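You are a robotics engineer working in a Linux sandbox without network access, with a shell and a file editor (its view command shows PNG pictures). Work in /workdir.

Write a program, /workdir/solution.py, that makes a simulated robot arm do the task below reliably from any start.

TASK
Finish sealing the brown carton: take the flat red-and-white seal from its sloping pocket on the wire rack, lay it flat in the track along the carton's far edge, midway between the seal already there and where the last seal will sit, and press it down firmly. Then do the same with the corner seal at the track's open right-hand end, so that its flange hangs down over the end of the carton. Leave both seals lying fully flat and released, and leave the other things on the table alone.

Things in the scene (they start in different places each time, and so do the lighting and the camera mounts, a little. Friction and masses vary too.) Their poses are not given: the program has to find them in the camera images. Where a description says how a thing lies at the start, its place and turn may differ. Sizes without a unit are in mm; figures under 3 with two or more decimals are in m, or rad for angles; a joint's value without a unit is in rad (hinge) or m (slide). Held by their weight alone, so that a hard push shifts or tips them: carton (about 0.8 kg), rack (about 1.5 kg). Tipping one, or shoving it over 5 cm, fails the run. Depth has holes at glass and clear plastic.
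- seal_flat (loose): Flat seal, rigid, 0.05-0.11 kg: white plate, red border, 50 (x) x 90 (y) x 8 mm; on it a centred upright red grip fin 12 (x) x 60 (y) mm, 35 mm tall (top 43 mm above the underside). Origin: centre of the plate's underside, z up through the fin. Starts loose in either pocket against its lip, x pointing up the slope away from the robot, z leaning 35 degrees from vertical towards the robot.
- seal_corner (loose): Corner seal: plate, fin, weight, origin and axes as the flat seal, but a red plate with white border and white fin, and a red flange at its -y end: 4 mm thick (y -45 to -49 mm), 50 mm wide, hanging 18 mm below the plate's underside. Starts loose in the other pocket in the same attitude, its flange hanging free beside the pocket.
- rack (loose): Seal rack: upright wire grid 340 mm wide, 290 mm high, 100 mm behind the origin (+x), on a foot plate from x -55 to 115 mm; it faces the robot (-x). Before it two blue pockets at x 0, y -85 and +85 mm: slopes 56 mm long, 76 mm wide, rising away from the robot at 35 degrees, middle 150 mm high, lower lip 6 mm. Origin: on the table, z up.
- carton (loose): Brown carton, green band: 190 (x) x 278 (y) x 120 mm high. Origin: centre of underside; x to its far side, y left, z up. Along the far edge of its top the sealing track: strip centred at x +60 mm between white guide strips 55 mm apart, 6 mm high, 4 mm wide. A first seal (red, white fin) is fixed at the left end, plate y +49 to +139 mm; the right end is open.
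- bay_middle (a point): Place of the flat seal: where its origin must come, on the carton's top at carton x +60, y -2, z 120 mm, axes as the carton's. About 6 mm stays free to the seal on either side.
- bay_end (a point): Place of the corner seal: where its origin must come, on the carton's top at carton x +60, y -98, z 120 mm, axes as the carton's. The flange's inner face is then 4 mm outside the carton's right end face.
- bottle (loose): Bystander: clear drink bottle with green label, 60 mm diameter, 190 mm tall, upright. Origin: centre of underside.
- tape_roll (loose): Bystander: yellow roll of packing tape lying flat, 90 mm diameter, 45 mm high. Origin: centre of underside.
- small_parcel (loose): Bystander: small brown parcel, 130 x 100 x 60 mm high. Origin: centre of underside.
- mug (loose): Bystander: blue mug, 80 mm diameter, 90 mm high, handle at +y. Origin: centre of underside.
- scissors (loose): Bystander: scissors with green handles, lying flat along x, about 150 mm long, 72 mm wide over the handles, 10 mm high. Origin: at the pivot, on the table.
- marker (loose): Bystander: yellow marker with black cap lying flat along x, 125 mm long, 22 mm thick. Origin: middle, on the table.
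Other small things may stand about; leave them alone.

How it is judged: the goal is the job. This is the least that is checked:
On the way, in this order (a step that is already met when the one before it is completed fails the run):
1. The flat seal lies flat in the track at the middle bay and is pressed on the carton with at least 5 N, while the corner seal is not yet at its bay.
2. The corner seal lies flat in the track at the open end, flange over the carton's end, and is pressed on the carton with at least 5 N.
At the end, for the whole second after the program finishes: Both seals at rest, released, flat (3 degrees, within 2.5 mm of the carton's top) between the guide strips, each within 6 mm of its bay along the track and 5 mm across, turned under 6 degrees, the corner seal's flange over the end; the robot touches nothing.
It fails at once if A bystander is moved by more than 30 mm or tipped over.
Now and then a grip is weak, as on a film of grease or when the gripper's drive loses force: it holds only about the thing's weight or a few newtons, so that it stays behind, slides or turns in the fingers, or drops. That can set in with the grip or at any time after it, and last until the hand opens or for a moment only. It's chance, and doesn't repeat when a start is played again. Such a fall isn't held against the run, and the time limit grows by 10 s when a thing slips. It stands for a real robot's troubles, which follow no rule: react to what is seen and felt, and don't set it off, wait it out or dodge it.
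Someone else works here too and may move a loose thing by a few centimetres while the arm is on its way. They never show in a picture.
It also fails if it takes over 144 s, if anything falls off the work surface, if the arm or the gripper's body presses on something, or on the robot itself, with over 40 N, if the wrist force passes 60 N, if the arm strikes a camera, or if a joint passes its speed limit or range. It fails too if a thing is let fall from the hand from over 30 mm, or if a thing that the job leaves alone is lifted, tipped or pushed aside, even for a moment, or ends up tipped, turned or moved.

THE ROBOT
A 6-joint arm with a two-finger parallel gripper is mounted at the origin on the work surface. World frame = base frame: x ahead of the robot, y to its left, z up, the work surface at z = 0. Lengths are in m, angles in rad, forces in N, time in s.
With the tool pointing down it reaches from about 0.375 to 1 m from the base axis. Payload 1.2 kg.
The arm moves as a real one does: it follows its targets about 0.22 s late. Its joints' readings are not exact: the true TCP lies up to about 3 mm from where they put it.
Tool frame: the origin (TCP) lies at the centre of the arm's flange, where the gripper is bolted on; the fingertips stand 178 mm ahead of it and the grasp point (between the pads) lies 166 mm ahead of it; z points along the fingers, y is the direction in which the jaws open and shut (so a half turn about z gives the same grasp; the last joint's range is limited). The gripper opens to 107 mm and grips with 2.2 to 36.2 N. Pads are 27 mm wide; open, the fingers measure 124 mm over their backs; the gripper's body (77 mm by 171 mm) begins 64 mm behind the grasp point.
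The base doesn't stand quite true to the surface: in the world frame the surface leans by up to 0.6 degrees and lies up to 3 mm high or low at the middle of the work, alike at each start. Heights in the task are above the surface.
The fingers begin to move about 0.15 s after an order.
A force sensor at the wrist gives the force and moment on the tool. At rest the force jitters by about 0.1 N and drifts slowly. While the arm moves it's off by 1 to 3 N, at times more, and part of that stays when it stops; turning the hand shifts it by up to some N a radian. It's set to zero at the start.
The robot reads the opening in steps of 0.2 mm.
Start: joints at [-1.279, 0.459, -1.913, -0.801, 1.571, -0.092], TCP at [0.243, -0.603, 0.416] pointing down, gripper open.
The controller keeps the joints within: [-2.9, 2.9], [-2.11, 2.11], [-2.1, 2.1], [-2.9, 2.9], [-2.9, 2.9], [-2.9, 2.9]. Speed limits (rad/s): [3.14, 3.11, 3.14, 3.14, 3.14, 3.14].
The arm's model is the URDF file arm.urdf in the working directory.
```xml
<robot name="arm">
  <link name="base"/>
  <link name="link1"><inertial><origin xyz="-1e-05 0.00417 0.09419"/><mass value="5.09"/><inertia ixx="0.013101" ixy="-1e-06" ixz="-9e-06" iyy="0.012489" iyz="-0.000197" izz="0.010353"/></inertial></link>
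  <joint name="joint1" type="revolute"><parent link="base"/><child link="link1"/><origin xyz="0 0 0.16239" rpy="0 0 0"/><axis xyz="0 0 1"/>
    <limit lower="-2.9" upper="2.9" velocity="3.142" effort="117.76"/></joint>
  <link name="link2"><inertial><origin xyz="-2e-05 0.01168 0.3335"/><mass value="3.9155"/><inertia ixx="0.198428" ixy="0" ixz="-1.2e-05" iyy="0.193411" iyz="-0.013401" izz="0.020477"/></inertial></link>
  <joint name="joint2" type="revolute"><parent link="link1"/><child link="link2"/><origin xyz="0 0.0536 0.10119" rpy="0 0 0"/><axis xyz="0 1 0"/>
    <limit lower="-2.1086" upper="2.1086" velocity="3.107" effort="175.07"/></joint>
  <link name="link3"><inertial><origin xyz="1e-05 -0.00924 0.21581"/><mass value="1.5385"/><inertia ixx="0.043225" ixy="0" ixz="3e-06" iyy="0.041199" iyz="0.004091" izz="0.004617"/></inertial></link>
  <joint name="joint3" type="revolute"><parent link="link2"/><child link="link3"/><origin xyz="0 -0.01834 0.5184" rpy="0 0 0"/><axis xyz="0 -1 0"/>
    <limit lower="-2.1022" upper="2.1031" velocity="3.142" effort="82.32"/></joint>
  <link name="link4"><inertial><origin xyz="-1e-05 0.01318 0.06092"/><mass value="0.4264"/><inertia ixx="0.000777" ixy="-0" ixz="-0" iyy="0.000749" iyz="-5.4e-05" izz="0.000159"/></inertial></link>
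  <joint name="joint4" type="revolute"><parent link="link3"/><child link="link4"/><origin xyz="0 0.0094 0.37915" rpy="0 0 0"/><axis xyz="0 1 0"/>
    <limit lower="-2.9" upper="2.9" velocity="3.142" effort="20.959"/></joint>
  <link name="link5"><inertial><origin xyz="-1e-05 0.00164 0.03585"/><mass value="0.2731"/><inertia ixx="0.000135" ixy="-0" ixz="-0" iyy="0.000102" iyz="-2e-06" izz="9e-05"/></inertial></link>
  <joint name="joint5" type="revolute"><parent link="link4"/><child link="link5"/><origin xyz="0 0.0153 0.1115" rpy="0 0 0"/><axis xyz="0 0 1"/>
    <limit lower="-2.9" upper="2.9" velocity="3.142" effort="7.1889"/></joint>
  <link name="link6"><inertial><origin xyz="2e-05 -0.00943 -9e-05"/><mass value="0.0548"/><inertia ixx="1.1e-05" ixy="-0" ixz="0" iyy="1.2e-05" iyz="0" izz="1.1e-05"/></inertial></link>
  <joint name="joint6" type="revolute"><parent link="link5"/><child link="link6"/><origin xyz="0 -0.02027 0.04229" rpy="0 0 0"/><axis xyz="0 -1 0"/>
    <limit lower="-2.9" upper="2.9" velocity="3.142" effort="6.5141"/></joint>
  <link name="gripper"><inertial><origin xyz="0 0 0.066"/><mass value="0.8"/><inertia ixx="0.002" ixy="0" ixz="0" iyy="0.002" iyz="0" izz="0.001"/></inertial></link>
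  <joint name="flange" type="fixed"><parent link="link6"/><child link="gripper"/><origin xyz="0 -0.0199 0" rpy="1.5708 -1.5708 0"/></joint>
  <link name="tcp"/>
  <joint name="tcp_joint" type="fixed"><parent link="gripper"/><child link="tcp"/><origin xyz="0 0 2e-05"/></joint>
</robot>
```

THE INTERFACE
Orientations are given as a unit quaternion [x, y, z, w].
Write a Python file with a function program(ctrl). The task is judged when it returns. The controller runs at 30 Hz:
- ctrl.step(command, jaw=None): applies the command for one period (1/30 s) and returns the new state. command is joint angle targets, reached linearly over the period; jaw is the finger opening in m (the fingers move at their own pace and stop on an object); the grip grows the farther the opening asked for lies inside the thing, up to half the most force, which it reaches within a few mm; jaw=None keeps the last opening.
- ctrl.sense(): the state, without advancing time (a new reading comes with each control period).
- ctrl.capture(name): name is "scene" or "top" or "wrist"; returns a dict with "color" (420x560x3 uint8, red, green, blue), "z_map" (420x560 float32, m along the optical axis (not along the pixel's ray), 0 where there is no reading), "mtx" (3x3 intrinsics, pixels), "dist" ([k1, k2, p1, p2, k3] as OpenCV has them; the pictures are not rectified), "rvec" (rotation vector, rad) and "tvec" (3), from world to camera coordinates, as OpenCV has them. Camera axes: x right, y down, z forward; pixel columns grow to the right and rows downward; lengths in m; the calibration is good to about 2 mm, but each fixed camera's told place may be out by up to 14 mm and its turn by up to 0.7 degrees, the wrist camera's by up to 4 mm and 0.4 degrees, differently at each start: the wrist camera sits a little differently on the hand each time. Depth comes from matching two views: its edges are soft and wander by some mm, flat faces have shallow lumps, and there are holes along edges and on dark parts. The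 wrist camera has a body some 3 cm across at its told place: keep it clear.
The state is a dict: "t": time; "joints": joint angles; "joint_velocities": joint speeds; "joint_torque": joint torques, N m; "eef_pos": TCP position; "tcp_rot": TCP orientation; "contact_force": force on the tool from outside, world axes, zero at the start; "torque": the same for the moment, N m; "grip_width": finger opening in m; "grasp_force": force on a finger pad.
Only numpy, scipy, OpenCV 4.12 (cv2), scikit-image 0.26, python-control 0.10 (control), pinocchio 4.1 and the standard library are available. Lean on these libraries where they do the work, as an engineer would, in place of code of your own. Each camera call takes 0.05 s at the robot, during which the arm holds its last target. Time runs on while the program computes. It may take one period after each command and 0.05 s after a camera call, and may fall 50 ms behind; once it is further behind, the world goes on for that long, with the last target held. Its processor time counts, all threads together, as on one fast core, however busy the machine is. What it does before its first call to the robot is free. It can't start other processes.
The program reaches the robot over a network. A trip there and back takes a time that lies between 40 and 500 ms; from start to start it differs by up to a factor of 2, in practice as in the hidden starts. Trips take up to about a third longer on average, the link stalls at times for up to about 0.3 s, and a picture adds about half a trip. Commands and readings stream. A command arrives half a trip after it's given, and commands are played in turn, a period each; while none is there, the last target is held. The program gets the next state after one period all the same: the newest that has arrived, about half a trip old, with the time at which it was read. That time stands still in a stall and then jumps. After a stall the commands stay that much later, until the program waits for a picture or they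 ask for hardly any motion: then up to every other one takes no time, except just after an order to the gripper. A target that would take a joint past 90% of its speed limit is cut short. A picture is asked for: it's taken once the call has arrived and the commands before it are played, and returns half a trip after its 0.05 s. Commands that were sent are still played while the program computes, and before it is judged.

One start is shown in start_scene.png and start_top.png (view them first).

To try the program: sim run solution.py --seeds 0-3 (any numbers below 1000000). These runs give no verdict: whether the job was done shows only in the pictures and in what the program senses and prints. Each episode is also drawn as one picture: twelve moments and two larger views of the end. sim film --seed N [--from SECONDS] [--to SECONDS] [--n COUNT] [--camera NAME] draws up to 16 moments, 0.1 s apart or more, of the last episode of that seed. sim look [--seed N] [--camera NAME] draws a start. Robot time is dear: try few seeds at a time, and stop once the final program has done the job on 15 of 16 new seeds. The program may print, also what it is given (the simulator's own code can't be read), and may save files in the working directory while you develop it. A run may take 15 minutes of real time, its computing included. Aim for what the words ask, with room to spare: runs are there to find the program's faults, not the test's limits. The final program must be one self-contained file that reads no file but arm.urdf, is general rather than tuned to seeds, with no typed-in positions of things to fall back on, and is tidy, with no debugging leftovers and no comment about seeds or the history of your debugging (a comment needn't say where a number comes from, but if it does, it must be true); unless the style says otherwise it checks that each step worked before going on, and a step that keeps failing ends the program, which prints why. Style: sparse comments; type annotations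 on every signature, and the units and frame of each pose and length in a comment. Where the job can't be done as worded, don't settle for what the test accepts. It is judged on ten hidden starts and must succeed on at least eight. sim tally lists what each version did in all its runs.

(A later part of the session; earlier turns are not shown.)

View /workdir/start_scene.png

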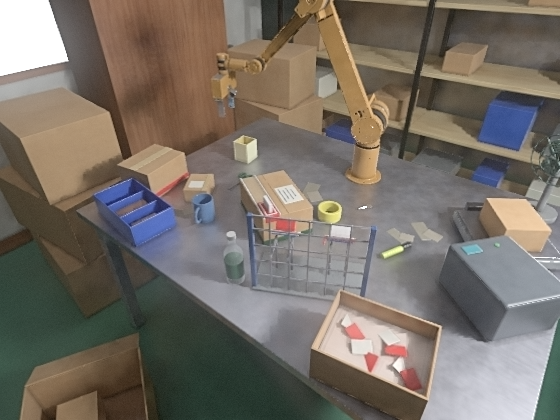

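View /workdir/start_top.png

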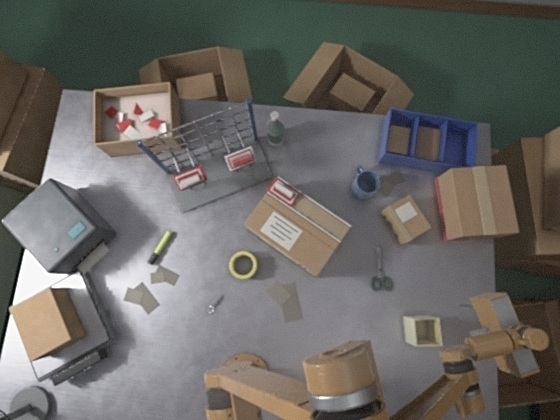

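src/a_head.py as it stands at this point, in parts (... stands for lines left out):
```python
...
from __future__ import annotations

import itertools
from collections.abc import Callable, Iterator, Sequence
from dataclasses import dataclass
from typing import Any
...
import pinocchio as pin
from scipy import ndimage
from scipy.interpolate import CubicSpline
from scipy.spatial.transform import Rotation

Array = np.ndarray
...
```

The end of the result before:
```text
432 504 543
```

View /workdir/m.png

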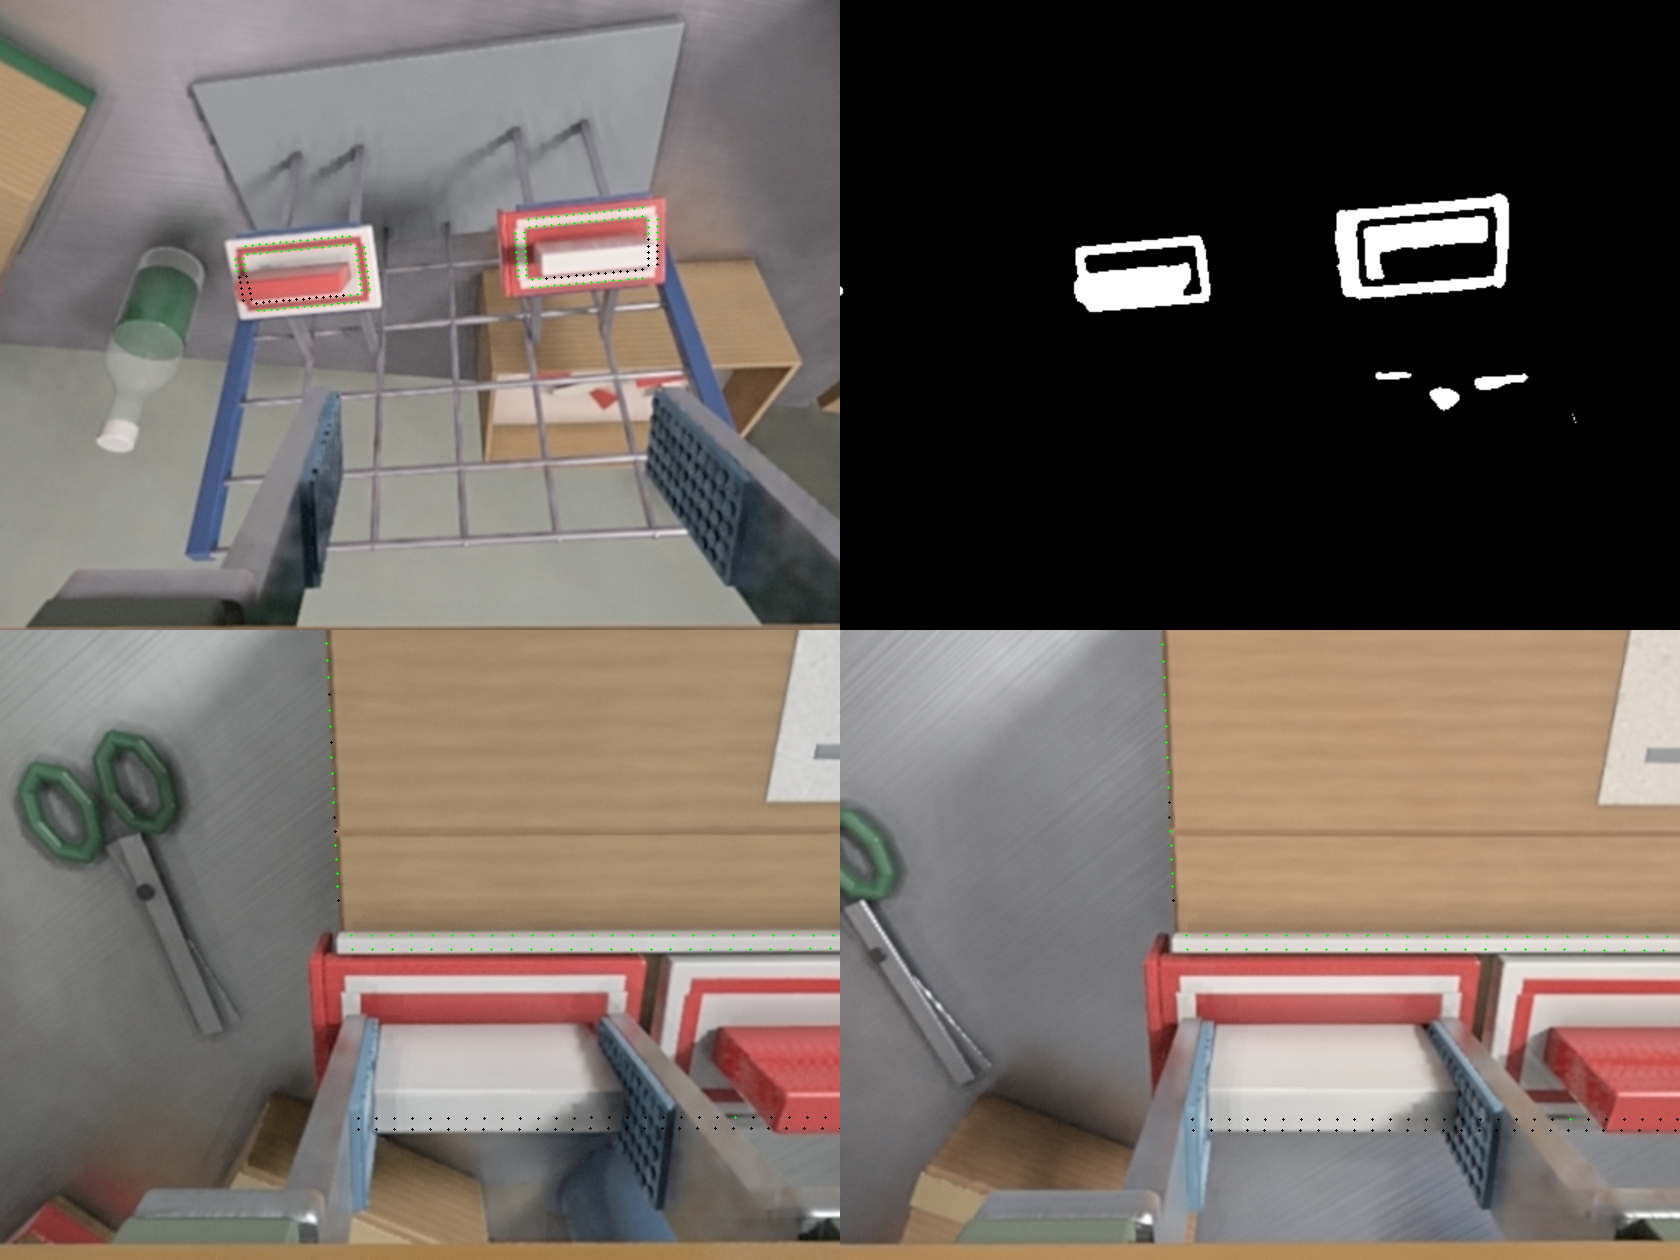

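```bash
cd /workdir; python3 - <<'E'
s=open('src/b_vision.py').read()
def rep(a,b):
    global s
    assert s.count(a)==1,a
    s=s.replace(a,b)
a=s.index("def seal_shape");b=s.index("CARTON = carton_shape()")
s=s[:a]+'''def shuffled(rows: Array) -> Array:
    """The rows mixed, so that every n-th of them is an even sample."""
    return np.random.default_rng(0).permutation(rows)


def seal_shape(corner: bool) -> Shape:
    boxes = [PLATE, FIN, FLANGE][:2 + corner]
    faces = np.vstack([box_faces(box, 0.005, red) for box, red in zip(boxes, (corner, not corner, True))])
    outward = faces[:, :3] + 0.0021 * faces[:, 3:6]
    faces = faces[~np.any([inside(outward, box, 0.002) for box in boxes], axis=0)]
    x, y, z = np.abs(faces[:, :3].T)
    border = np.isclose(z, 0.008) & (x < 0.0205) & (y < 0.040) & ((x > 0.0155) | (y > 0.035))
    faces[border, 6] = not corner
    edges = []
    for side, (x, y, out) in itertools.product((1, -1), ((0.0205, 0.040, 1), (0.0155, 0.035, -1))):
        rise = side * out * (-1 if corner else 1)
        x, y = side * x, side * y
        edges += [edge((x, -0.032, 0.008), (x, 0.032, 0.008), (rise, 0, 0), BRIGHT, 16),
                  edge((-0.013, y, 0.008), (0.013, y, 0.008), (0, rise, 0), BRIGHT, 8)]
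    return Shape(boxes, shuffled(faces), outline(0.031, 0.054, 0.010, 12), np.vstack(edges),
                 radius=0.05, least_red=25, least_edges=0)


def carton_shape() -> Shape:
    body = np.array([[-0.095, -0.139, 0], [0.095, 0.139, CARTON_TOP]])
    lid = box_faces(np.array([[-0.095, -0.139, 0], [0.025, 0.139, CARTON_TOP]]), 0.017, False)
    track = box_faces(np.array([[0.040, -0.139, 0], [0.080, 0.045, CARTON_TOP]]), 0.017, False)
    first = seal_shape(True)
    seal_faces = first.faces[first.faces[:, 2] >= 0.008][::3]
    for rows in (seal_faces, first.edges):
        rows[:, :3], rows[:, 3:6] = apply(FIRST_SEAL, rows[:, :3]), rows[:, 3:6] @ FIRST_SEAL[:3, :3].T
    lid_z, strip_z = CARTON_TOP, CARTON_TOP + 0.006
    # Of each guide strip only the far edge is used: the near one merges with the strip's side.
    edges = [edge((x, -0.135, strip_z), (x, 0.135, strip_z), (-1, 0, 0), BRIGHT, 90) for x in (0.0325, 0.0915)]
    edges += [edge((-0.09, 0.139 * side, lid_z), (0.02, 0.139 * side, lid_z), (0, -side, 0), WARM, 24)
              for side in (1, -1)]
    # Strips and rims guide the search but get no normal, as their depth is too soft to fit to.
    narrow = [np.linspace((x, -0.135, z), (x, y, z), 50) for x, y, z in (
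        (0.0305, 0.135, strip_z), (0.0895, 0.135, strip_z), (0.082, 0.04, lid_z), (-0.09, 0.135, lid_z))]
    narrow += [np.linspace((-0.09, y, lid_z), (x, y, lid_z), 36) for x, y in ((0.082, -0.135), (0.022, 0.135))]
    faces = np.vstack([lid[lid[:, 5] > 0], track[track[:, 5] > 0], seal_faces,
                       np.pad(np.vstack(narrow), ((0, 0), (0, 4)))])
    return Shape([body], shuffled(faces), outline(0.099, 0.144, lid_z + 0.002, 30),
                 np.vstack(edges + [first.edges]), radius=0.15, least_red=0, least_edges=32)


'''+s[b:]
rep('''    faces: Array  # rows: point, o''','''    boxes: list[Array]
    faces: Array  # rows: point, o''')
rep('''    least_edges: int  # likewise, edge points
''','''    least_edges: int  # likewise, edge points

    def covers(self, frame: Pose, points: Array, margin: float) -> Array:
        """Which points (m, world frame) lie within a margin (m) of the thing at a world pose."""
        local = apply(inv(frame), points)
        return np.any([inside(local, box, margin) for box in self.boxes], axis=0)

    def corners(self) -> Array:
        """The corners (m, own frame) of all its boxes."""
        return np.array([point for box in self.boxes for point in itertools.product(*box.T)])
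''')
a=s.index("def locate(");b=s.index("def red_blobs")
s=s[:a]+'''def best_fit(shape: Shape, view: View, starts: Sequence[Pose]) -> Pose | None:
    """The best of the fits from several world poses, or None if the picture bears none out."""
    fits = np.array([refine(shape, view, start) for start in starts])
    edges = np.array([(np.abs(edge_offsets(shape, view, inv(view.camera) @ fit, 0.002)[2]) < 0.0007).sum()
                      for fit in fits])
    support, conflict, red = evidence(shape, view, fits, 0.004).T
    sound = (support > 70) & (conflict < 0.35 * support) & (red >= shape.least_red) & (edges >= shape.least_edges)
    best = np.where(sound, merit(shape, view, fits, 0.003) + edges, -np.inf).argmax()
    print("   locate", int(support[best]), int(conflict[best]), int(red[best]), edges, sound[best])  # DEV
    return fits[best] if sound[best] else None


def locate(shape: Shape, view: View, guesses: Sequence[Pose], spread: Vector) -> Pose | None:
    """World pose of a thing within a spread (as for search) of one of the guessed world poses."""
    guesses = np.array(guesses)
    return best_fit(shape, view, [search(shape, view, guesses, spread, 2500),
                                  guesses[merit(shape, view, guesses, 0.006).argmax()]])


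def locate_anyhow(shape: Shape, view: View, blob: Array) -> Pose | None:
    """World pose of a seal that lies in any attitude at a red patch (m, world frame)."""
    red_middle = pose(-shape.faces[shape.faces[:, 6] > 0, :3].mean(0))
    starts = []
    for tilt in ((0, 0, 0), (0, 0.6, 0), (0, -0.6, 0), (0, ON_SIDE, 0), (0, -ON_SIDE, 0),
                 (ON_END, 0, 0), (-ON_END, 0, 0), (np.pi, 0, 0)):
        guesses = np.array([pose(blob - (0, 0, 0.005), (0, 0, turn)) @ pose(turn=tilt) @ red_middle
                            for turn in np.radians(np.arange(0, 360, 15))])
        starts.append(search(shape, view, guesses, (0.016, 0.016, 0.012, 0.25, 0.25, 0.15), 2000))
    starts = np.array(starts)
    starts = starts[np.argsort(-merit(shape, view, starts, 0.004))[:3]]
    return best_fit(shape, view, np.concatenate([starts, starts @ HALF_TURN]))


'''+s[b:]
rep("1.5 * step, 3)","1.5 * step, 4)")
rep('''POCKET_SLOPE =''','''HALF_TURN = pose(turn=(0, 0, np.pi))
ON_SIDE, ON_END = np.radians(118.5), np.radians(113.2)  # tilt of a seal resting on plate and fin
POCKET_SLOPE =''')
a=s.index("def survey(")
s=s[:a]+'''def level_on_table(view: View) -> None:
    """Correct a fixed camera's told height and tilt so that the table comes to lie at z = 0."""
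    cloud = view.cloud()
    table = cloud[inside(cloud, WORK_SPACE) & (cloud[..., 2] < 0.035)][::10]
    for limit in (0.02, 0.008, 0.005):
        design = np.column_stack([table[:, :2] - view.camera[:2, 3], np.ones(len(table))])
        plane = np.linalg.lstsq(design, table[:, 2], rcond=None)[0]
        table = table[np.abs(design @ plane - table[:, 2]) < limit]
    view.camera[:3, :3] = pose(turn=(-plane[1], plane[0], 0))[:3, :3] @ view.camera[:3, :3]
    view.camera[2, 3] -= plane[2]


def survey(view: View) -> tuple[Pose, Pose, Array]:
    """From the top camera: rough world poses of carton and rack, and points (m, world frame)
    on the other things that stand about."""
    level_on_table(view)
    cloud = view.cloud()
    in_space = inside(cloud, WORK_SPACE)
    blobs = red_blobs(view, cloud, in_space & (cloud[..., 2] > 0.115))
    if len(blobs) < 3:
        raise Failed("the top camera does not show three seals")
    cartons = np.array([
        search(CARTON, view, np.array([pose((*blob[:2], CARTON_TOP), (0, 0, turn)) @ inv(FIRST_SEAL)
                                       for turn in np.radians(np.arange(0, 360, 5))]),
               (0.015, 0.015, 0.003, 0, 0, 0.05), 1000) for blob in blobs[:5]])
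    carton = cartons[merit(CARTON, view, cartons, 0.008).argmax()]
    loose = [blob for blob in blobs if blob[2] > 0.135 and not CARTON.covers(carton, blob - (0, 0, 0.1), 0.015)]
    pairs = sorted(itertools.combinations(loose, 2), key=lambda p: abs(norm(p[0] - p[1]) - POCKET_PITCH))
    if not pairs or abs(norm(pairs[0][0] - pairs[0][1]) - POCKET_PITCH) > 0.035:
        raise Failed("the top camera does not show two seals on the rack")
    a, b = pairs[0]
    middle, ahead = (a + b) / 2, np.cross(b - a, (0, 0, 1))
    ahead *= np.sign(ahead @ middle)
    rack = pose((*middle[:2], 0), (0, 0, np.arctan2(ahead[1], ahead[0])))
    clutter = cloud[in_space & (cloud[..., 2] > 0.03)][::3]
    known = CARTON.covers(carton, clutter * (1, 1, 0), 0.025) | inside(apply(inv(rack), clutter), RACK_SPACE)
    return carton, rack, clutter[~known]


'''
rep('''POCKET_PITCH = 0.170  # m between the two pockets
''','''POCKET_PITCH = 0.170  # m between the two pockets
POCKETS = [pose((0, side * POCKET_PITCH / 2, POCKET_HEIGHT), (0, -POCKET_SLOPE, 0))
           for side in (-1, 1)]  # seal poses, rack frame
RACK_SPACE = np.array([[-0.06, -0.19, 0.0], [0.13, 0.19, 0.30]])  # m, rack frame
WORK_SPACE = np.array([[0.12, -0.75, -0.035], [1.0, 0.75, 0.21]])  # m, world frame
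''')
rep('''    def project(self''','''    def solid_points(self) -> Array:
        """A thinned cloud (m, world frame) without the soft depth at edges."""
        depth = np.nan_to_num(self.depth)
        smooth = (ndimage.morphological_gradient(depth, size=3) < 0.008) & (depth > 0)
        return self.cloud()[::3, ::3][smooth[::3, ::3]]

    def project(self''')
open('src/b_vision.py','w').write(s)
E
cat > src/c_arm.py <<'E'
# ---------------------------------------------------------------- arm

RATE = 30  # control periods per s
JOINT_LIMITS = np.array([2.9, 2.11, 2.1, 2.9, 2.9, 2.9])  # rad
GRASP_POINT = pose((0, 0, 0.166))  # tool frame; a "hand" pose is the pose of this frame
GRIPPER_BODY = np.array([[-0.048, -0.095, -0.19], [0.048, 0.095, -0.056]])  # m, hand frame, with margin
BUMP_FORCE = 14.0  # N


class Arm:
    """Kinematics and watched motion. The wrist works flipped (joint 5 negative), as only
    that way does it reach into the sloping pockets."""

    def __init__(self, ctrl: Any) -> None:
        self.model = pin.buildModelFromUrdf("arm.urdf")
        tcp = self.model.frames[self.model.getFrameId("tcp")]
        self.frame = self.model.addFrame(pin.Frame(
            "hand", tcp.parentJoint, tcp.placement * pin.SE3(GRASP_POINT), pin.FrameType.OP_FRAME))
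        self.data = self.model.createData()
        self.ctrl = ctrl
        self.state = ctrl.sense()
        self.joints = np.array(self.state["joints"])  # rad, last target sent
        self.held_width = 0.0  # m between the fingers while they hold something, else 0
        self.eye = np.zeros(3)  # m, hand frame; the wrist camera's place, set by its pictures

    def forward(self, joints: Array) -> Pose:
        """World pose of the hand for joint angles (rad)."""
        pin.framesForwardKinematics(self.model, self.data, joints)
        return self.data.oMf[self.frame].homogeneous

    @property
    def hand(self) -> Pose:
        """World pose of the hand as last commanded."""
        return self.forward(self.joints)

    @property
    def sensed_hand(self) -> Pose:
        """World pose of the hand as last read."""
        return self.forward(np.array(self.state["joints"]))

    def inverse(self, hand: Pose, start: Array | None = None) -> Array | None:
        """Flipped-wrist joint angles (rad) for a world pose of the hand, limits aside."""
        if start is None:
            bearing = np.arctan2(hand[1, 3], hand[0, 3])
            start = np.array([bearing, 0.8, -1.3, 2.3, -np.pi / 2, bearing - heading(hand)])
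        joints, target = start.copy(), pin.SE3(hand)
        for _ in range(20):
            error = pin.log6(pin.SE3(self.forward(joints)).actInv(target)).vector
            if norm(error) < 1e-6:
                joints[5] = (joints[5] + np.pi) % (2 * np.pi) - np.pi
                return joints if max(joints[2], joints[4]) < -0.25 else None
            jacobian = pin.computeFrameJacobian(self.model, self.data, joints, self.frame, pin.LOCAL)
            step = jacobian.T @ np.linalg.solve(jacobian @ jacobian.T + 1e-6 * np.eye(6), error)
            joints += step * min(1, 0.4 / np.abs(step).max())
        return None

    def slack(self, *hands: Pose) -> float:
        """Least distance (rad) to a joint limit over world poses of the hand; below 0 if out of reach."""
        least = np.inf
        for hand in hands:
            joints = self.inverse(hand)
            least = -1.0 if joints is None else min(least, (JOINT_LIMITS - np.abs(joints)).min())
            if least < 0:
                break
        return least

    def solve(self, hand: Pose) -> Array:
        """Joint angles (rad) within the limits for a world pose of the hand."""
        joints = self.inverse(hand)
        if joints is None or (np.abs(joints) > JOINT_LIMITS - 0.008).any():
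            raise Failed("a pose is out of the arm's reach")
        return joints

    def leaned(self, hand: Pose) -> Pose:
        """This world pose, tipped towards or away from the base just enough to be reachable."""
        axis = np.cross((0, 0, 1), hand[:3, 3])
        for degrees in sorted(range(-44, 45, 2), key=abs):
            trial = hand.copy()
            trial[:3, :3] = pose(turn=np.radians(degrees) * axis / norm(axis))[:3, :3] @ hand[:3, :3]
            if self.slack(trial) > 0.04:
                return trial
        raise Failed("a pose is out of the arm's reach")

    def touches(self, hand: Pose, opening: float, points: Array) -> bool:
        """Whether fingers (at an opening, m), body, camera or wrist would meet the points
        (m, world frame) with the hand at a world pose."""
        joints = self.inverse(hand)
        if joints is not None:
            self.forward(joints)
            elbow, *wrist = (np.array(self.data.oMi[i].translation) for i in (3, 4, 5, 6))
            balls = [*wrist, (wrist[0] + wrist[1]) / 2, 0.8 * wrist[0] + 0.2 * elbow]
            if cdist(balls, points).min() < 0.055:
                return True
        local = apply(inv(hand), points)
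        fingers = np.array([[-0.015, -opening / 2 - 0.011, -0.06], [0.015, opening / 2 + 0.011, 0.015]])
        hits = inside(local, fingers) | inside(local, GRIPPER_BODY) | (norm(local - self.eye, axis=1) < 0.035)
        return hits.sum() > 1

    def step(self, joints: Array, jaw: float | None = None) -> None:
        """Send joint targets (rad) and a finger opening (m) for one period."""
        self.joints = joints
        self.state = self.ctrl.step(joints, jaw)
        if self.state["grip_width"] < self.held_width - 0.007:
            self.held_width = 0.0
            raise Failed("it slipped out of the fingers")

    def hold(self, seconds: float) -> None:
        for _ in range(round(seconds * RATE)):
            self.step(self.joints)

    def settle(self) -> None:
        """Wait until the readings show the arm at its target."""
        for _ in range(2 * RATE):
            self.step(self.joints)
            if np.abs(self.state["joints"] - self.joints).max() < 0.002:
                break

    def upward_force(self) -> float:
        """Mean force on the tool (N, along world z) while holding still for a moment."""
        readings = []
        for _ in range(6):
            self.step(self.joints)
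            readings.append(self.state["contact_force"][2])
        return float(np.mean(readings))

    def play(self, path: Callable[[float], Array], seconds: float, guarded: bool) -> None:
        """Follow a joint path over 0..1 with least jerk; on a bump, go back to where it was felt."""
        times = np.linspace(0, 1, round(seconds * RATE) + 1)[1:]
        targets = [path(u) for u in times ** 3 * (10 - 15 * times + 6 * times ** 2)]
        rest = np.array(self.state["contact_force"])
        for target in targets:
            self.step(target)
            if guarded and norm(self.state["contact_force"] - rest) > BUMP_FORCE:
                way_back = CubicSpline([0, 1], [target, self.state["joints"]])
                self.play(way_back, 0.15 + np.abs(target - self.state["joints"]).max(), guarded=False)
                raise Failed("the hand bumped into something")

    def move(self, hand: Pose, speed: float = 0.17, guarded: bool = True) -> None:
        """Move the hand in a straight line to a world pose at a mean speed (m/s)."""
        start, goal = self.hand, self.solve(hand)
        distance = gap(start, hand)[0]
        marks = np.linspace(0, 1, 2 + int(distance / 0.015))
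        knots = []
        for u in marks:  # the hand turns as a move in joint space would, which keeps the wrist in range
            blend = self.joints + u * (goal - self.joints)
            way = self.forward(blend)
            way[:3, 3] = start[:3, 3] + u * (hand[:3, 3] - start[:3, 3])
            joints = self.inverse(way, blend)
            knots.append(np.clip(blend if joints is None else joints, 0.005 - JOINT_LIMITS, JOINT_LIMITS - 0.005))
        turning = np.abs(np.diff(knots, axis=0)).max(1).sum()
        self.play(CubicSpline(marks, knots), max(0.35 + distance / speed, 0.3 + turning / 0.8), guarded)

    def flip_wrist(self, hand: Pose) -> None:
        """Swing from the start to a world pose of the hand, arching over the table."""
        start, goal = self.joints, self.solve(hand)
        arch = np.array([0, -0.2, 0, 0, 0, 0])
        self.play(lambda u: start + u * (goal - start) + arch * np.sin(np.pi * u),
                  np.abs(goal - start).max() / 0.85, guarded=False)

    def jaws(self, opening: float) -> None:
        """Order a finger opening (m) and wait until the fingers have stopped."""
        self.held_width = 0.0
        self.step(self.joints, opening)
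        first, widths = self.state["grip_width"], []
        for _ in range(2 * RATE):
            before = self.state["t"]
            self.step(self.joints)
            if self.state["t"] > before:
                widths.append(self.state["grip_width"])
            if len(widths) >= 5 and np.ptp(widths[-5:]) < 0.0005 and (
                    abs(widths[-1] - first) > 0.003 or abs(widths[-1] - opening) < 0.002):
                break

    def look(self) -> View:
        """A wrist picture taken at rest."""
        self.hold(0.45)
        view = View(self.ctrl.capture("wrist"))
        self.step(self.joints)
        self.eye = apply(inv(self.sensed_hand), view.camera[:3, 3])
        return view


E
sed -i 's/^from scipy.spatial.transform import Rotation/from scipy.spatial.distance import cdist\nfrom scipy.spatial.transform import Rotation/; s/Callable, Iterator, Sequence/Callable, Iterator, Sequence/' src/a_head.py
cat > src/d_job.py <<'E'
# ---------------------------------------------------------------- job

CARRY_HEIGHT = 0.080  # m from the carton's top to a carried seal's underside
HOVER_HEIGHT = 0.024  # m, likewise, for the last look
TRAVEL_HEIGHT = 0.225  # m, world frame; the hand clears all fins at this height
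PRESS_FORCE = 9.0  # N at which the descent is stopped; the arm's lag adds a few more
TRIES = 8
NUDGE = (0.05, 0.05, 0.014, 0.03, 0.03, 0.2)  # search spread for a thing that may have been moved
SLIP = (0.010, 0.010, 0.014, 0.15, 0.15, 0.15)  # search spread for a seal in the fingers


@dataclass
class Seal:
    name: str
    shape: Shape
    bay: Pose  # carton frame
    pose: Pose  # world frame, where last seen or felt
    lost: bool = False  # the pose is no more than a hint of where to look


@dataclass
class Grip:
    hand: Pose  # seal frame
    width: float  # m of fin between the fingers

    @property
    def opening(self) -> float:
        """Finger opening (m) for coming and going."""
        return self.width + 0.022

    @property
    def upright(self) -> bool:
        """Whether the seal can be laid flat and pressed with this grip."""
        return self.hand[2, 2] < -np.cos(np.radians(48))


def fin_grip(lean: float, quarter: int = 0) -> Grip:
    """A grip on the fin's ends (even quarter turns) or sides, leaning (rad) about the jaw axis,
    as deep as leaves the fingers 5 mm clear of the plate."""
    half_plate, width = ((0.025, 0.060), (0.045, 0.012))[quarter % 2]
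    height = 0.0135 + 0.012 * np.cos(lean) + 0.0135 * abs(np.sin(lean))
    if abs(lean) > np.pi / 2:
        height = 0.008 + (0.0185 - half_plate * np.cos(lean)) / abs(np.sin(lean))
    return Grip(pose((0, 0, height), (0, 0, quarter * np.pi / 2)) @ pose(turn=(0, np.pi - lean, 0)), width)


def backed(hand: Pose, distance: float) -> Pose:
    """A world pose of the hand drawn back along the fingers by a distance (m)."""
    return hand @ pose((0, 0, -distance))


def steep(hand: Pose) -> bool:
    """Whether the hand, at a world pose, points down steeply enough to work near a surface."""
    return hand[2, 2] < -np.cos(np.radians(60))


class Job:
    def __init__(self, ctrl: Any) -> None:
        shapes = seal_shape(False), seal_shape(True)
        self.arm = Arm(ctrl)
        self.carton, self.rack, self.clutter = survey(View(ctrl.capture("top")))  # world frame
        self.seals = [Seal("flat seal", shapes[0], pose((0.060, -0.002, CARTON_TOP)), self.rack),
                      Seal("corner seal", shapes[1], pose((0.060, -0.098, CARTON_TOP)), self.rack)]
        self.nearby = np.empty((0, 3))  # m, world frame; surfaces seen round a fallen seal
        self.grip = fin_grip(0)

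    def say(self, text: str) -> None:
        print(f"{self.arm.state['t']:5.1f} s  {text}")

    # ---- seeing

    def see_carton(self, view: View) -> None:
        found = locate(CARTON, view, [self.carton], NUDGE)
        if found is None:
            raise Failed("the carton's track is not in the picture")
        self.carton = found

    def see_rack(self, seal: Pose) -> None:
        """Update the rack from a seal's world pose, if that lies in a pocket."""
        for pocket in POCKETS:
            shift, turn = gap(self.rack @ pocket, seal)
            if shift < 0.07 and turn < 0.3 and abs(seal[2, 3] - POCKET_HEIGHT) < 0.02:
                rack = seal @ inv(pocket)
                self.rack = pose(rack[:3, 3], (0, 0, heading(rack)))

    def see_held(self, seal: Seal, view: View) -> None:
        """Measure the held seal's world pose and with it the grip."""
        hand = self.arm.sensed_hand
        guesses = [hand @ pose((0, 0, slide), (0, np.radians(swing), 0)) @ inv(self.grip.hand)
                   for swing in (0, -15, 15, -30, 30, -45, 45, -65, 65) for slide in (0, 0.015)]
        found = locate(seal.shape, view, guesses, SLIP)
        if found is None:
            raise Failed("it is not seen in the fingers")
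        d = self.grip.hand @ inv(inv(found) @ hand); self.say(f"in hand {np.round(d[:3, 3] * 1000, 1)} {np.round(np.degrees(pin.log3(d[:3, :3])), 1)} {self.arm.state['grasp_force']:.1f}")  # DEV
        seal.pose, self.grip = found, Grip(inv(found) @ hand, self.grip.width)

    def off_bay(self, seal: Seal, shift: Vector = (0, 0, 0)) -> tuple[Array, float]:
        """The seal's offset (m, carton axes) and turn (rad) from its bay plus a shift (m, carton axes)."""
        local = inv(self.carton @ seal.bay @ pose(shift)) @ seal.pose
        self.say(f"off {np.round(local[:3, 3] * 1000, 1)} {np.round(np.degrees(pin.log3(local[:3, :3])), 1)}")  # DEV
        return local[:3, 3], gap(local, pose())[1]

    def seated(self, seal: Seal) -> bool:
        offset, turn = self.off_bay(seal)
        return bool((np.abs(offset) < (0.003, 0.0035, 0.0018)).all() and turn < np.radians(2.5))

    def check_seated(self, seal: Seal, view: View) -> bool:
        """Look for a released seal in its bay."""
        found = locate(seal.shape, view, [self.carton @ seal.bay], SLIP)
        seal.lost = found is None
        seal.pose = self.carton @ seal.bay if seal.lost else found
        return not seal.lost and self.seated(seal)

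    def identify(self) -> None:
        """Bring the hand before the rack and tell which seal is in which pocket."""
        middle = self.rack @ pose((0, 0, POCKET_HEIGHT), (0, -POCKET_SLOPE, 0))
        self.arm.step(self.arm.joints, self.grip.opening)
        self.arm.flip_wrist(self.arm.leaned(backed(middle @ self.grip.hand, 0.20)))
        view = self.arm.look()
        for seal in self.seals:
            found = locate(seal.shape, view, [self.rack @ pocket for pocket in POCKETS], NUDGE)
            seal.lost = found is None
            if not seal.lost:
                seal.pose = found
                self.see_rack(found)

    def spot(self, seal: Seal, view: View) -> Pose | None:
        """World pose of a lost seal anywhere in a picture, the other two seals masked out."""
        carton = locate(CARTON, view, [self.carton], NUDGE)
        self.carton = self.carton if carton is None else carton
        cloud = view.cloud()
        view.red &= ~self.seals[1].shape.covers(self.carton @ FIRST_SEAL, cloud, 0.004)
        for other in self.seals:
            if other is not seal and not other.lost:
                view.red &= ~other.shape.covers(other.pose, cloud, 0.004)
        blobs = red_blobs(view, cloud, inside(cloud, WORK_SPACE))
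        for blob in sorted(blobs[:6], key=lambda b: norm(b[:2] - seal.pose[:2, 3]))[:3]:
            found = locate_anyhow(seal.shape, view, blob)
            if found is not None:
                looks_alike = FLANGE.tolist() not in [box.tolist() for box in seal.shape.boxes]
                return found @ HALF_TURN if looks_alike and found[:3, 1] @ seal.pose[:3, 1] < 0 else found
        return None

    def find(self, seal: Seal) -> None:
        """Look for a lost seal, first where it was lost and then round rack and carton."""
        places = [(seal.pose[:3, 3], 0), (apply(self.rack, np.array([-0.20, 0, 0])), 0.45),
                  (apply(self.rack, np.array([-0.07, -0.2, 0])), 0), (self.carton[:3, 3], 0),
                  (apply(self.carton, np.array([0.10, -0.12, 0])), 0),
                  (apply(self.carton, np.array([-0.14, 0.10, 0])), 0)]
        for place, lean in places:
            above = pose((*place[:2], 0.29), (0, 0, np.arctan2(place[1], place[0])))
            self.travel(self.arm.leaned(above @ fin_grip(lean).hand))
            view = self.arm.look()
            found = self.spot(seal, view)
            if found is not None:
                points = view.solid_points()
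                self.nearby = points[(points[:, 2] < 0.25) & ~seal.shape.covers(found, points, 0.005)]
                seal.pose, seal.lost = found, False
                self.say(f"found at {np.round(found[:3, 3], 3)} {np.round(np.degrees(Rotation.from_matrix(found[:3, :3]).as_euler('ZYX')))}")  # DEV
                return
        raise Failed("it is nowhere to be seen")

    # ---- planning

    def obstacles(self, seal: Seal) -> Array:
        """Points (m, world frame) on all that is known to stand about, but for this seal."""
        grid = box_faces(np.array([[0.097, -0.175, 0], [0.103, 0.175, 0.29]]), 0.015, False)[:, :3]
        slope = box_faces(np.array([[-0.031, -0.038, -0.006], [0.028, 0.038, 0]]), 0.01, False)[:, :3]
        parts = [self.clutter, self.nearby, apply(self.rack, grid),
                 apply(self.carton, box_faces(CARTON.boxes[0], 0.012, False)[:, :3]),
                 apply(self.carton @ FIRST_SEAL, seal.shape.faces[:, :3])]
        parts += [apply(self.rack @ pocket, slope) for pocket in POCKETS]
        parts += [apply(other.pose, other.shape.faces[:, :3])
                  for other in self.seals if other is not seal and not other.lost]
        return np.vstack(parts)

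    def bay_slack(self, seal: Seal, grip: Grip) -> float:
        """Distance (rad) to the joint limits when laying the seal with a grip."""
        hand = self.carton @ seal.bay @ grip.hand
        return self.arm.slack(raised(hand, HOVER_HEIGHT), hand) if grip.upright else -1.0

    def resting_places(self, seal: Seal) -> Iterator[Pose]:
        """World poses, best first, from which the seal can be let go on the carton's lid:
        upright, then tilted so little that it rights itself, then lying with its fin to the robot."""
        turns = np.radians(sorted(range(-150, 181, 30), key=abs))
        tilts = [(0, 0, 0)] + [angle * np.array(axis) for angle in np.radians([13, 26])
                               for axis in ((0, 1, 0), (0, -1, 0), (1, 0, 0), (-1, 0, 0))]
        attitudes = [pose(turn=(0, 0, turn)) @ pose(turn=tilt) for tilt in tilts for turn in turns]
        attitudes += [pose(turn=(0, 0, turn + facing)) @ pose(turn=tilt) for turn in turns[:5]
                      for tilt, facing in (((0, -ON_SIDE, 0), 0), ((0, ON_SIDE, 0), np.pi),
                                           ((ON_END, 0, 0), -np.pi / 2), ((-ON_END, 0, 0), np.pi / 2))]
        for attitude in attitudes:
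            corners = apply(attitude, seal.shape.corners())
            x, y = (corners.min(0) + corners.max(0))[:2] / 2
            yield self.carton @ pose((-0.034 - x, -0.02 - y, CARTON_TOP - corners[:, 2].min())) @ attitude

    def resting_place(self, seal: Seal, grips: Sequence[Grip]) -> tuple[Pose, Grip]:
        """The best resting place (world frame) that one of the grips reaches, and that grip."""
        points = self.obstacles(seal)
        for place, grip in itertools.product(self.resting_places(seal), grips):
            hand = place @ grip.hand
            if (steep(hand) and self.arm.slack(backed(hand, 0.04), raised(hand, 0.04), hand) > 0.06
                    and not self.arm.touches(hand, grip.opening, points)):
                return place, grip
        raise Failed("no grip leads to its bay or to a place for gripping it anew")

    def free_grip(self, seal: Seal, grip: Grip, points: Array) -> Grip | None:
        """The grip, drawn back a little if need be, with a way in that is free of the points
        (m, world frame)."""
        for shallower in (0, 0.005, 0.009, 0.012):
            hand = backed(seal.pose @ grip.hand, shallower)
            if not self.arm.touches(hand, grip.opening, points):
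                way = [backed(hand, 0.03), backed(hand, 0.06), backed(hand, 0.09), raised(hand, 0.015)]
                way += [raised(backed(hand, 0.07), height) for height in (0.04, 0.08, 0.12)]
                blocked = any(self.arm.touches(h, grip.opening, points) for h in way)
                return None if blocked else Grip(backed(grip.hand, shallower), grip.width)
        return None

    def choose_grip(self, seal: Seal) -> Grip:
        """A grip that reaches the bay, preferably square on the fin's ends and far from the
        joint limits; failing that, one with which the seal can be set down better."""
        points = self.obstacles(seal)
        points = points[norm(points - seal.pose[:3, 3], axis=1) < 0.45]
        wide = [sign * angle for angle in (25, 35, 45, 60, 75, 90, 105, 118) for sign in (1, -1)]
        reachable = []
        for quarter, leans in ((0, range(-15, 24, 2)), (0, wide), (2, [0, 12, -12] + wide),
                               (1, [0, 12, -12] + wide[:-2]), (3, [0, 12, -12] + wide[:-2])):
            direct = []
            for degrees in leans:
                grip = fin_grip(np.radians(degrees), quarter)
                hand = seal.pose @ grip.hand
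                slack = self.arm.slack(backed(hand, 0.04), raised(hand, 0.015), hand) if steep(hand) else -1
                if slack > 0.03:
                    reachable.append((abs(degrees), grip))
                    slack = min(slack, self.bay_slack(seal, grip), 0.25)
                    if slack > 0.02:
                        direct.append((abs(degrees - 3) - 100 * slack, grip))
            for _, grip in sorted(direct, key=lambda pair: pair[0]):
                grip = self.free_grip(seal, grip, points)
                if grip is not None:
                    return grip
        free = [self.free_grip(seal, grip, points) for _, grip in sorted(reachable, key=lambda pair: pair[0])]
        return self.resting_place(seal, [grip for grip in free if grip is not None])[1]

    # ---- moving

    def travel(self, goal: Pose) -> None:
        """Take the hand to a world pose, above the fins and round the front of the rack."""
        start = self.arm.hand
        height = max(TRAVEL_HEIGHT, goal[2, 3])
        if norm(start[:2, 3] - goal[:2, 3]) > 0.06:
            if start[2, 3] < TRAVEL_HEIGHT - 0.012:
                self.arm.move(self.arm.leaned(raised(start, height - start[2, 3])))
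            above = raised(goal, height - goal[2, 3])
            ends = [apply(inv(self.rack), end[:3, 3]) for end in (start, goal)]
            if max(ends[0][1], ends[1][1]) > -0.28:
                for (x, y, _), limit in zip(ends, (-0.07 if self.arm.held_width else -0.02, -0.02)):
                    if x > limit:
                        above[:2, 3] = apply(self.rack, np.array([-0.08, y, 0]))[:2]
                        self.arm.move(self.arm.leaned(above))
            if height > goal[2, 3] + 0.012:
                self.arm.move(self.arm.leaned(raised(goal, height - goal[2, 3])))
        self.arm.move(goal)

    def approach(self, seal: Seal) -> None:
        """Close in on a seal in stages, following it if it has been moved."""
        self.grip = self.choose_grip(seal)
        self.say(f"grip {np.round(np.degrees(Rotation.from_matrix(self.grip.hand[:3, :3] @ np.diag([-1, 1, -1])).as_euler('ZYX')))} {np.round(self.grip.hand[:3, 3] * 1000)}")  # DEV
        distances = [0.09, 0.04]
        for _ in range(6):
            self.arm.step(self.arm.joints, self.grip.opening)
            self.travel(self.arm.leaned(backed(seal.pose @ self.grip.hand, distances[0])))
            found = locate(seal.shape, self.arm.look(), [seal.pose], NUDGE)
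            if found is None:
                raise Failed("it is not where it was")
            shift, turn = gap(found, seal.pose)
            self.say(f"seen {shift:.4f} {turn:.3f}")  # DEV
            seal.pose = found
            self.see_rack(found)
            if shift > 0.008 or turn > 0.1:
                self.grip, distances = self.choose_grip(seal), [0.09, 0.04]
            else:
                distances.pop(0)
            if not distances:
                return
        raise Failed("it does not keep still")

    def pick(self, seal: Seal) -> None:
        arm = self.arm
        self.approach(seal)
        arm.move(seal.pose @ self.grip.hand, 0.06)
        arm.settle()
        arm.jaws(max(self.grip.width - 0.02, 0.0))
        if abs(arm.state["grip_width"] - self.grip.width) > 0.004 or arm.state["grasp_force"] < 5:
            raise Failed("the fingers did not close firmly on its fin")
        arm.held_width = self.grip.width
        before, planned = seal.pose, self.grip
        arm.move(raised(arm.hand, 0.015), 0.04)  # straight up, so that a slip leaves it where it lay
        self.see_held(seal, arm.look())
        if self.grip.hand[2, 3] - planned.hand[2, 3] > 0.006 and gap(before, seal.pose)[1] < 0.12:
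            arm.move(raised(arm.sensed_hand, min(before[2, 3] - seal.pose[2, 3] + 0.001, 0)), 0.04)
            arm.jaws(self.grip.opening)
            raise Failed("it slid in the fingers")
        self.nearby = np.empty((0, 3))
        arm.move(arm.leaned(backed(arm.hand, 0.055)), 0.09)

    def lower(self, hand: Pose, force: float) -> float:
        """Lower the seal until it meets a force (N); the hand's world pose at contact is expected.

        Returns the sensor's reading (N, world z) before contact. A seal that slides in the
        fingers is followed until the fingertips bear on its plate.
        """
        arm = self.arm
        height = 0.0095  # m above the expected contact
        arm.move(raised(hand, height), 0.05)
        arm.settle()
        rest = arm.upward_force()
        tips = 0.008 - apply(self.grip.hand, np.array([[-0.0135, 0, 0.012], [0.0135, 0, 0.012]]))[:, 2].min()
        while height > min(tips, 0) - 0.008:
            expecting = -0.003 < height < 0.0015 or height < tips + 0.003
            height -= (0.0015 if expecting and height < 0.0015 else 0.004) / RATE
            arm.step(arm.solve(raised(hand, height)))
            if arm.state["contact_force"][2] - rest > force:
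                if height > 0.0005:
                    arm.move(raised(hand, 0.008), 0.1, guarded=False)
                    raise Failed("it met something too early")
                return rest
        raise Failed("it met nothing on the way down")

    def release(self) -> None:
        """Take the load off, so that the fingers do not drag the seal, and open them."""
        self.arm.move(raised(self.arm.sensed_hand, 0.0012), guarded=False)
        self.arm.jaws(self.grip.opening - 0.004)

    def align(self, seal: Seal) -> bool:
        """Bring the seal to hover over its bay; False if this grip cannot reach it.

        Seal and track are measured in the same picture, so errors of camera and arm cancel.
        It comes down nearer the open end, clear of the next seal's fin should the carton shift.
        """
        self.travel(self.arm.leaned(raised(self.carton @ seal.bay @ self.grip.hand, CARRY_HEIGHT)))
        for tries in range(7):
            view = self.arm.look()
            self.see_held(seal, view)
            self.see_carton(view)
            if self.bay_slack(seal, self.grip) < 0.012:
                return False
            offset, turn = self.off_bay(seal, (0, 0, HOVER_HEIGHT))
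            if norm(offset[:2]) < 0.002 and abs(offset[2]) < 0.005 and turn < 0.03:
                return True
            if tries == 0:
                hand = self.carton @ seal.bay @ pose((0, -0.03, HOVER_HEIGHT + 0.006)) @ self.grip.hand
                self.arm.move(self.arm.leaned(hand), 0.1)
            else:
                self.arm.move(self.carton @ seal.bay @ pose((0, 0, HOVER_HEIGHT)) @ self.grip.hand, 0.08)
        raise Failed("it does not come to rest over its bay")

    def press(self, seal: Seal) -> None:
        """Lay the hovering seal in its bay, press it down, let go and check how it lies."""
        arm = self.arm
        rest = self.lower(self.carton @ seal.bay @ self.grip.hand, PRESS_FORCE)
        view = arm.look()
        force = arm.upward_force() - rest
        self.see_held(seal, view)
        self.see_carton(view)
        if not self.seated(seal):
            raise Failed("it is not flat in its bay")
        if force < PRESS_FORCE - 1:
            raise Failed("the pressing force did not hold")
        self.release()
        arm.move(arm.leaned(raised(arm.hand, 0.09)), guarded=False)
        view = arm.look()
        self.see_carton(view)
        if not self.check_seated(seal, view):
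            raise Failed("it did not stay in its bay")
        self.say(f"{seal.name} pressed with {force:.0f} N and lying in its bay")

    def set_aside(self, seal: Seal) -> None:
        """Put the seal down on the carton's lid, to be gripped anew."""
        arm = self.arm
        self.say(f"{seal.name}: setting it down to change the grip")
        self.travel(arm.leaned(raised(self.resting_place(seal, [self.grip])[0] @ self.grip.hand, CARRY_HEIGHT)))
        view = arm.look()
        self.see_held(seal, view)
        carton = locate(CARTON, view, [self.carton], NUDGE)
        self.carton = self.carton if carton is None else carton
        seal.pose = self.resting_place(seal, [self.grip])[0]
        hand = seal.pose @ self.grip.hand
        arm.move(arm.leaned(raised(hand, 0.04)), 0.1)
        arm.move(raised(hand, 0.003), 0.05)
        arm.settle()
        self.back_off(seal, letting_go=True)

    def back_off(self, seal: Seal, letting_go: bool = False) -> None:
        """Get clear after a step went wrong, keeping hold of the seal unless told to let go."""
        arm = self.arm
        hand = arm.sensed_hand
        if arm.held_width and not letting_go:
            arm.move(arm.leaned(raised(hand, np.clip(TRAVEL_HEIGHT - hand[2, 3], 0, 0.05))), 0.08, guarded=False)
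            return
        seal.lost = True
        seal.pose = hand @ inv(self.grip.hand)
        arm.jaws(self.grip.opening)
        if hand[2, 3] < TRAVEL_HEIGHT - 0.012:
            arm.move(arm.leaned(backed(hand, 0.07)), guarded=False)

    def install(self, seal: Seal) -> None:
        trouble = None
        for _ in range(TRIES):
            try:
                if trouble:
                    self.back_off(seal)
                    trouble = None
                if not self.arm.held_width:
                    if seal.lost:
                        self.find(seal)
                    self.pick(seal)
                if self.grip.upright and self.bay_slack(seal, self.grip) > -0.2 and self.align(seal):
                    self.press(seal)
                    return
                self.set_aside(seal)
            except Failed as error:
                trouble = error
                self.say(f"{seal.name}: {error}")
        raise Failed(f"the {seal.name} is not in its bay after {TRIES} tries: {trouble or 'no grip reaches it'}")

    def run(self) -> None:
        self.identify()
        pending = self.seals
        for _ in range(3):
            for seal in pending:
                self.install(seal)
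            between = self.carton @ pose((0.060, -0.050, CARTON_TOP + 0.12))
            self.arm.step(self.arm.joints, fin_grip(0).opening)
            self.travel(self.arm.leaned(between @ fin_grip(0).hand))
            view = self.arm.look()
            self.see_carton(view)
            pending = [seal for seal in self.seals if not self.check_seated(seal, view)]
            if not pending:
                self.say("done: both seals lie flat in their bays")
                return
        raise Failed(f"the {pending[0].name} does not stay in its bay")


def program(ctrl: Any) -> None:
    try:
        Job(ctrl).run()
    except Failed as error:
        print("Stopped:", error)
E
sh build.sh; cp dev.py vis.py
cat > t6.py <<'E'
from vis import *
import pickle,glob,time,io,contextlib
np.set_printoptions(precision=1,suppress=True,linewidth=200)
F,K=seal_shape(False),seal_shape(True);print(len(F.faces),len(K.faces))
class Cc:
    def sense(s):return dict(joints=np.zeros(6))
a=Arm(Cc())
for fn in sorted(glob.glob('data/r_*')):
    L=pickle.load(open(fn,'rb'))['log'];t=time.time();C,R,cl=survey(View(L[0]));print(fn,len(cl),time.time()-t)
    for sh in(F,K):locate(sh,View(L[1]),[R@p for p in POCKETS],NUDGE)
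    for c in L[2:]:
        h=a.forward(c['s']['joints']);l=apply(inv(C),h[:3,3])
        if abs(l[0]-.06)<.05 and abs(l[1])<.16:
            b=io.StringIO()
            with contextlib.redirect_stdout(b):T=locate(CARTON,View(c),[C],NUDGE)
            if T is None:print('   NONE',b.getvalue());continue
            print('  ',l*1000,(inv(C@pose((.06,0,.12)))@T@pose((.06,0,.12)))[:3,3]*1000,b.getvalue().strip());C=T
E
python3 t6.py
```

```text
644 734
data/r_10464.pkl 8794 0.07358598709106445
   locate 280 66 126 [73 55] True
   locate 291 76 111 [77 19] True
   [ 59.8  -5.1 227.1] [ 2.7 -8.  -2.4] locate 352 9 16 [174 172] True
   [ 60.   -3.4 170.3] [-0.3 -0.1 -0.2] locate 254 0 11 [155 155] True
   [ 59.6  -3.1 146.6] [-0.2 -0.4  0.2] locate 221 0 11 [132 132] True
   [ 59.7  -3.3 234.9] [ 0.6  0.5 -0.1] locate 389 21 24 [204 204] True
   [ 60.4 -99.7 227.6] [ 0.5 -0.3 -0.1] locate 177 0 4 [98 98] True
   [ 60.7 -99.8 171.6] [-0.2 -0.1 -0. ] locate 118 0 0 [73 73] True
   [ 60.6 -99.2 147.8] [-0.2  0.1  0.2] locate 116 0 0 [69 69] True
   [ 60.3 -99.9 236. ] [ 0.4  0.1 -0.2] locate 205 0 5 [131 131] True
data/r_10541.pkl 9266 0.06008028984069824
   locate 268 63 123 [68 42] True
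   locate 251 98 118 [73  7] False
   [ 57.9  -7.3 227.5] [  1.1 -15.   -1.2] locate 327 12 19 [161 139] True
   [ 60.   -2.5 171.4] [-0.2  0.4 -0.2] locate 240 2 10 [129 129] True
   [ 59.3  -3.1 148. ] [-0.3 -0.3  0.2] locate 201 3 10 [124 124] True
   [ 59.8  -3.9 235.9] [ 0.7  0.  -0. ] locate 352 18 22 [191 191] True
data/r_10664.pkl 9058 0.06412339210510254
   locate 276 77 114 [74  5] True
   locate 278 60 104 [77  4] True
   [ 61.8  -1.7 227.5] [-8.5 -8.2 -3.3] locate 339 17 19 [180  22] True
   [ 60.    0.5 170.1] [-0.3  0.4 -0. ] locate 260 1 11 [155 155] True
   [ 59.7   0.7 146.2] [-0.3 -0.   0.1] locate 219 1 12 [125 125] True
   [ 59.8  -0.8 234.4] [ 0.5 -0.5 -0. ] locate 390 22 22 [191 191] True
   [ 59.5 -96.5 226.4] [ 0.5  0.1 -0.5] locate 168 0 5 [89 89] True
   [ 59.9 -95.9 170.6] [-0.4  0.7  0.3] locate 109 0 0 [53 72] True
   [ 59.3 -95.7 146.1] [-0.1  0.1  0.1] locate 98 1 0 [47 53] True
data/r_11861.pkl 9163 0.060080528259277344
   locate 265 80 113 [71 43] True
   locate 301 51 129 [73  9] True
   [ 59.5  -1.2 226.3] [-9.4 -3.6 -1.9] locate 339 20 21 [180  43] True
   [ 60.2  -1.3 169.9] [ 3.2 15.3  0.1] locate 251 2 14 [148 131] True
   [ 59.8  -0.6 170. ] [-0.2  0.1  0. ] locate 257 2 10 [151 151] True
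   [ 59.9  -0.4 139.7] [-0.3 -0.4  0.2] locate 202 1 10 [119 119] True
   [ 60.   -0.6 228.1] [ 0.7  1.8 -0.3] locate 383 16 22 [202 202] True
   [ 59.8 -97.2 226.4] [ 0.9 -0.2  0.2] locate 165 1 3 [88 88] True
   [ 59.9 -97.3 170.4] [-0.3  0.2  0.1] locate 104 0 0 [51 64] True
   [ 59.9 -96.8 146.2] [-0.1  0.   0. ] locate 99 0 0 [46 59] True
data/r_13119.pkl 9163 0.07129573822021484
   locate 272 65 121 [71 43] True
   locate 290 61 112 [77 20] True
   [ 61.1  -1.6 224.8] [ 3.5 -8.7 -2.9] locate 366 9 14 [172 140] True
   [ 59.7  -1.2 169.7] [-0.5  0.1  0.1] locate 269 5 10 [149 149] True
   [ 59.8  -1.  145.9] [-0.3 -0.2  0.1] locate 231 2 10 [141 141] True
   [ 59.9  -1.8 234.1] [ 0.8 -0.2 -0.2] locate 410 14 22 [206 206] True
   [ 59.6 -97.7 226.7] [0.2 0.  0.2] locate 164 0 4 [88 88] True
   [ 59.3 -97.8 170.5] [-0.4  0.2  0.1] locate 104 0 0 [53 62] True
   [ 58.9 -97.5 146.3] [-0.2 -0.   0.4] locate 98 0 0 [47 55] True
data/r_2683.pkl 9290 0.06175494194030762
   locate 249 97 97 [74 48] False
   locate 277 74 118 [76  0] True
   [ 60.3  -2.9 225.5] [ -8.7 -10.2  -5.4] locate 343 19 19 [182  26] True
   [ 59.9  -3.5 170. ] [-0.   0.2  0.1] locate 251 3 8 [147 147] True
   [ 59.5  -3.  146.3] [-0.2 -0.2  0.1] locate 212 2 9 [117 117] True
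   [ 59.3  -3.9 234.5] [ 0.4 -0.  -0.2] locate 372 27 24 [204 204] True
   [ 59.5 -99.8 226.5] [ 1.1 -0.4 -0. ] locate 162 0 4 [89 89] True
   [ 59.9 -99.6 170.3] [-0.2  0.4  0.1] locate 102 0 0 [51 64] True
   [ 59.6 -98.9 146.2] [-0.1  0.1  0.2] locate 94 0 0 [46 56] True
   [  59.9 -100.1  234.3] [ 0.3 -0.3 -0.2] locate 177 9 5 [123 123] True
data/r_5378.pkl 8832 0.06436967849731445
   locate 269 70 120 [83 25] True
   locate 299 59 122 [79 51] True
   [ 61.5  -6.1 228.8] [-14.8 -20.3  -2.5] locate 344 12 21 [185  24] True
   [ 60.2  -3.3 170.9] [-13.4 -17.4  -0. ] locate 224 7 11 [141  21] True
data/r_6635.pkl 9356 0.06013989448547363
   locate 269 72 111 [74 74] True
   locate 283 59 118 [81 15] True
   [ 60.5  -8.1 227.5] [ -1.9 -48.3  -1.6] locate 317 12 19 [172 108] True
   [ 60.1  -4.1 171.5] [0.5 0.2 0.2] locate 239 4 10 [135 135] True
   [ 59.9  -4.4 147.7] [-0.1 -0.2 -0. ] locate 200 2 10 [122 122] True
   [ 59.   -4.7 235.5] [ 0.2  0.2 -0.1] locate 351 17 21 [227 227] True
   [  59.6 -100.6  226.5] [ 0.8 -0.3  0.3] locate 159 1 3 [86 86] True
   [  60.1 -100.4  170.5] [-0.   0.  -0.1] locate 98 0 0 [51 59] True
   [  59.9 -100.1  146.6] [0.  0.1 0.4] locate 95 0 0 [45 56] True
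   [  59.6 -100.8  234.4] [ 0.1 -0.1 -0.4] locate 181 6 4 [119 119] True
data/r_8545.pkl 9353 0.06827688217163086
   locate 280 63 120 [72 72] True
   locate 281 76 102 [81 16] True
   [ 61.5  -3.  226.3] [ 0.3 -6.3  0.8] locate 349 17 16 [167 137] True
   [ 60.2  -1.7 170. ] [-0.2  0.4 -0. ] locate 259 4 10 [149 149] True
   [ 59.9  -1.4 146.2] [-0.2 -0.2  0.1] locate 213 1 9 [124 124] True
   [ 59.9  -2.7 234.5] [ 0.6 -0.3 -0.1] locate 381 23 23 [198 198] True
   [ 59.8 -98.6 226.3] [ 0.9 -0.  -0.7] locate 165 1 4 [85 85] True
   [ 60.  -98.1 170.5] [-0.4  0.6  0.6] locate 106 1 0 [64 64] True
   [ 59.9 -97.8 145.8] [-0.3  0.2  0.2] locate 95 0 0 [47 58] True
   [ 60.7 -99.2 234. ] [ 0.6 -0.8 -0.7] locate 195 1 7 [110 110] True
```

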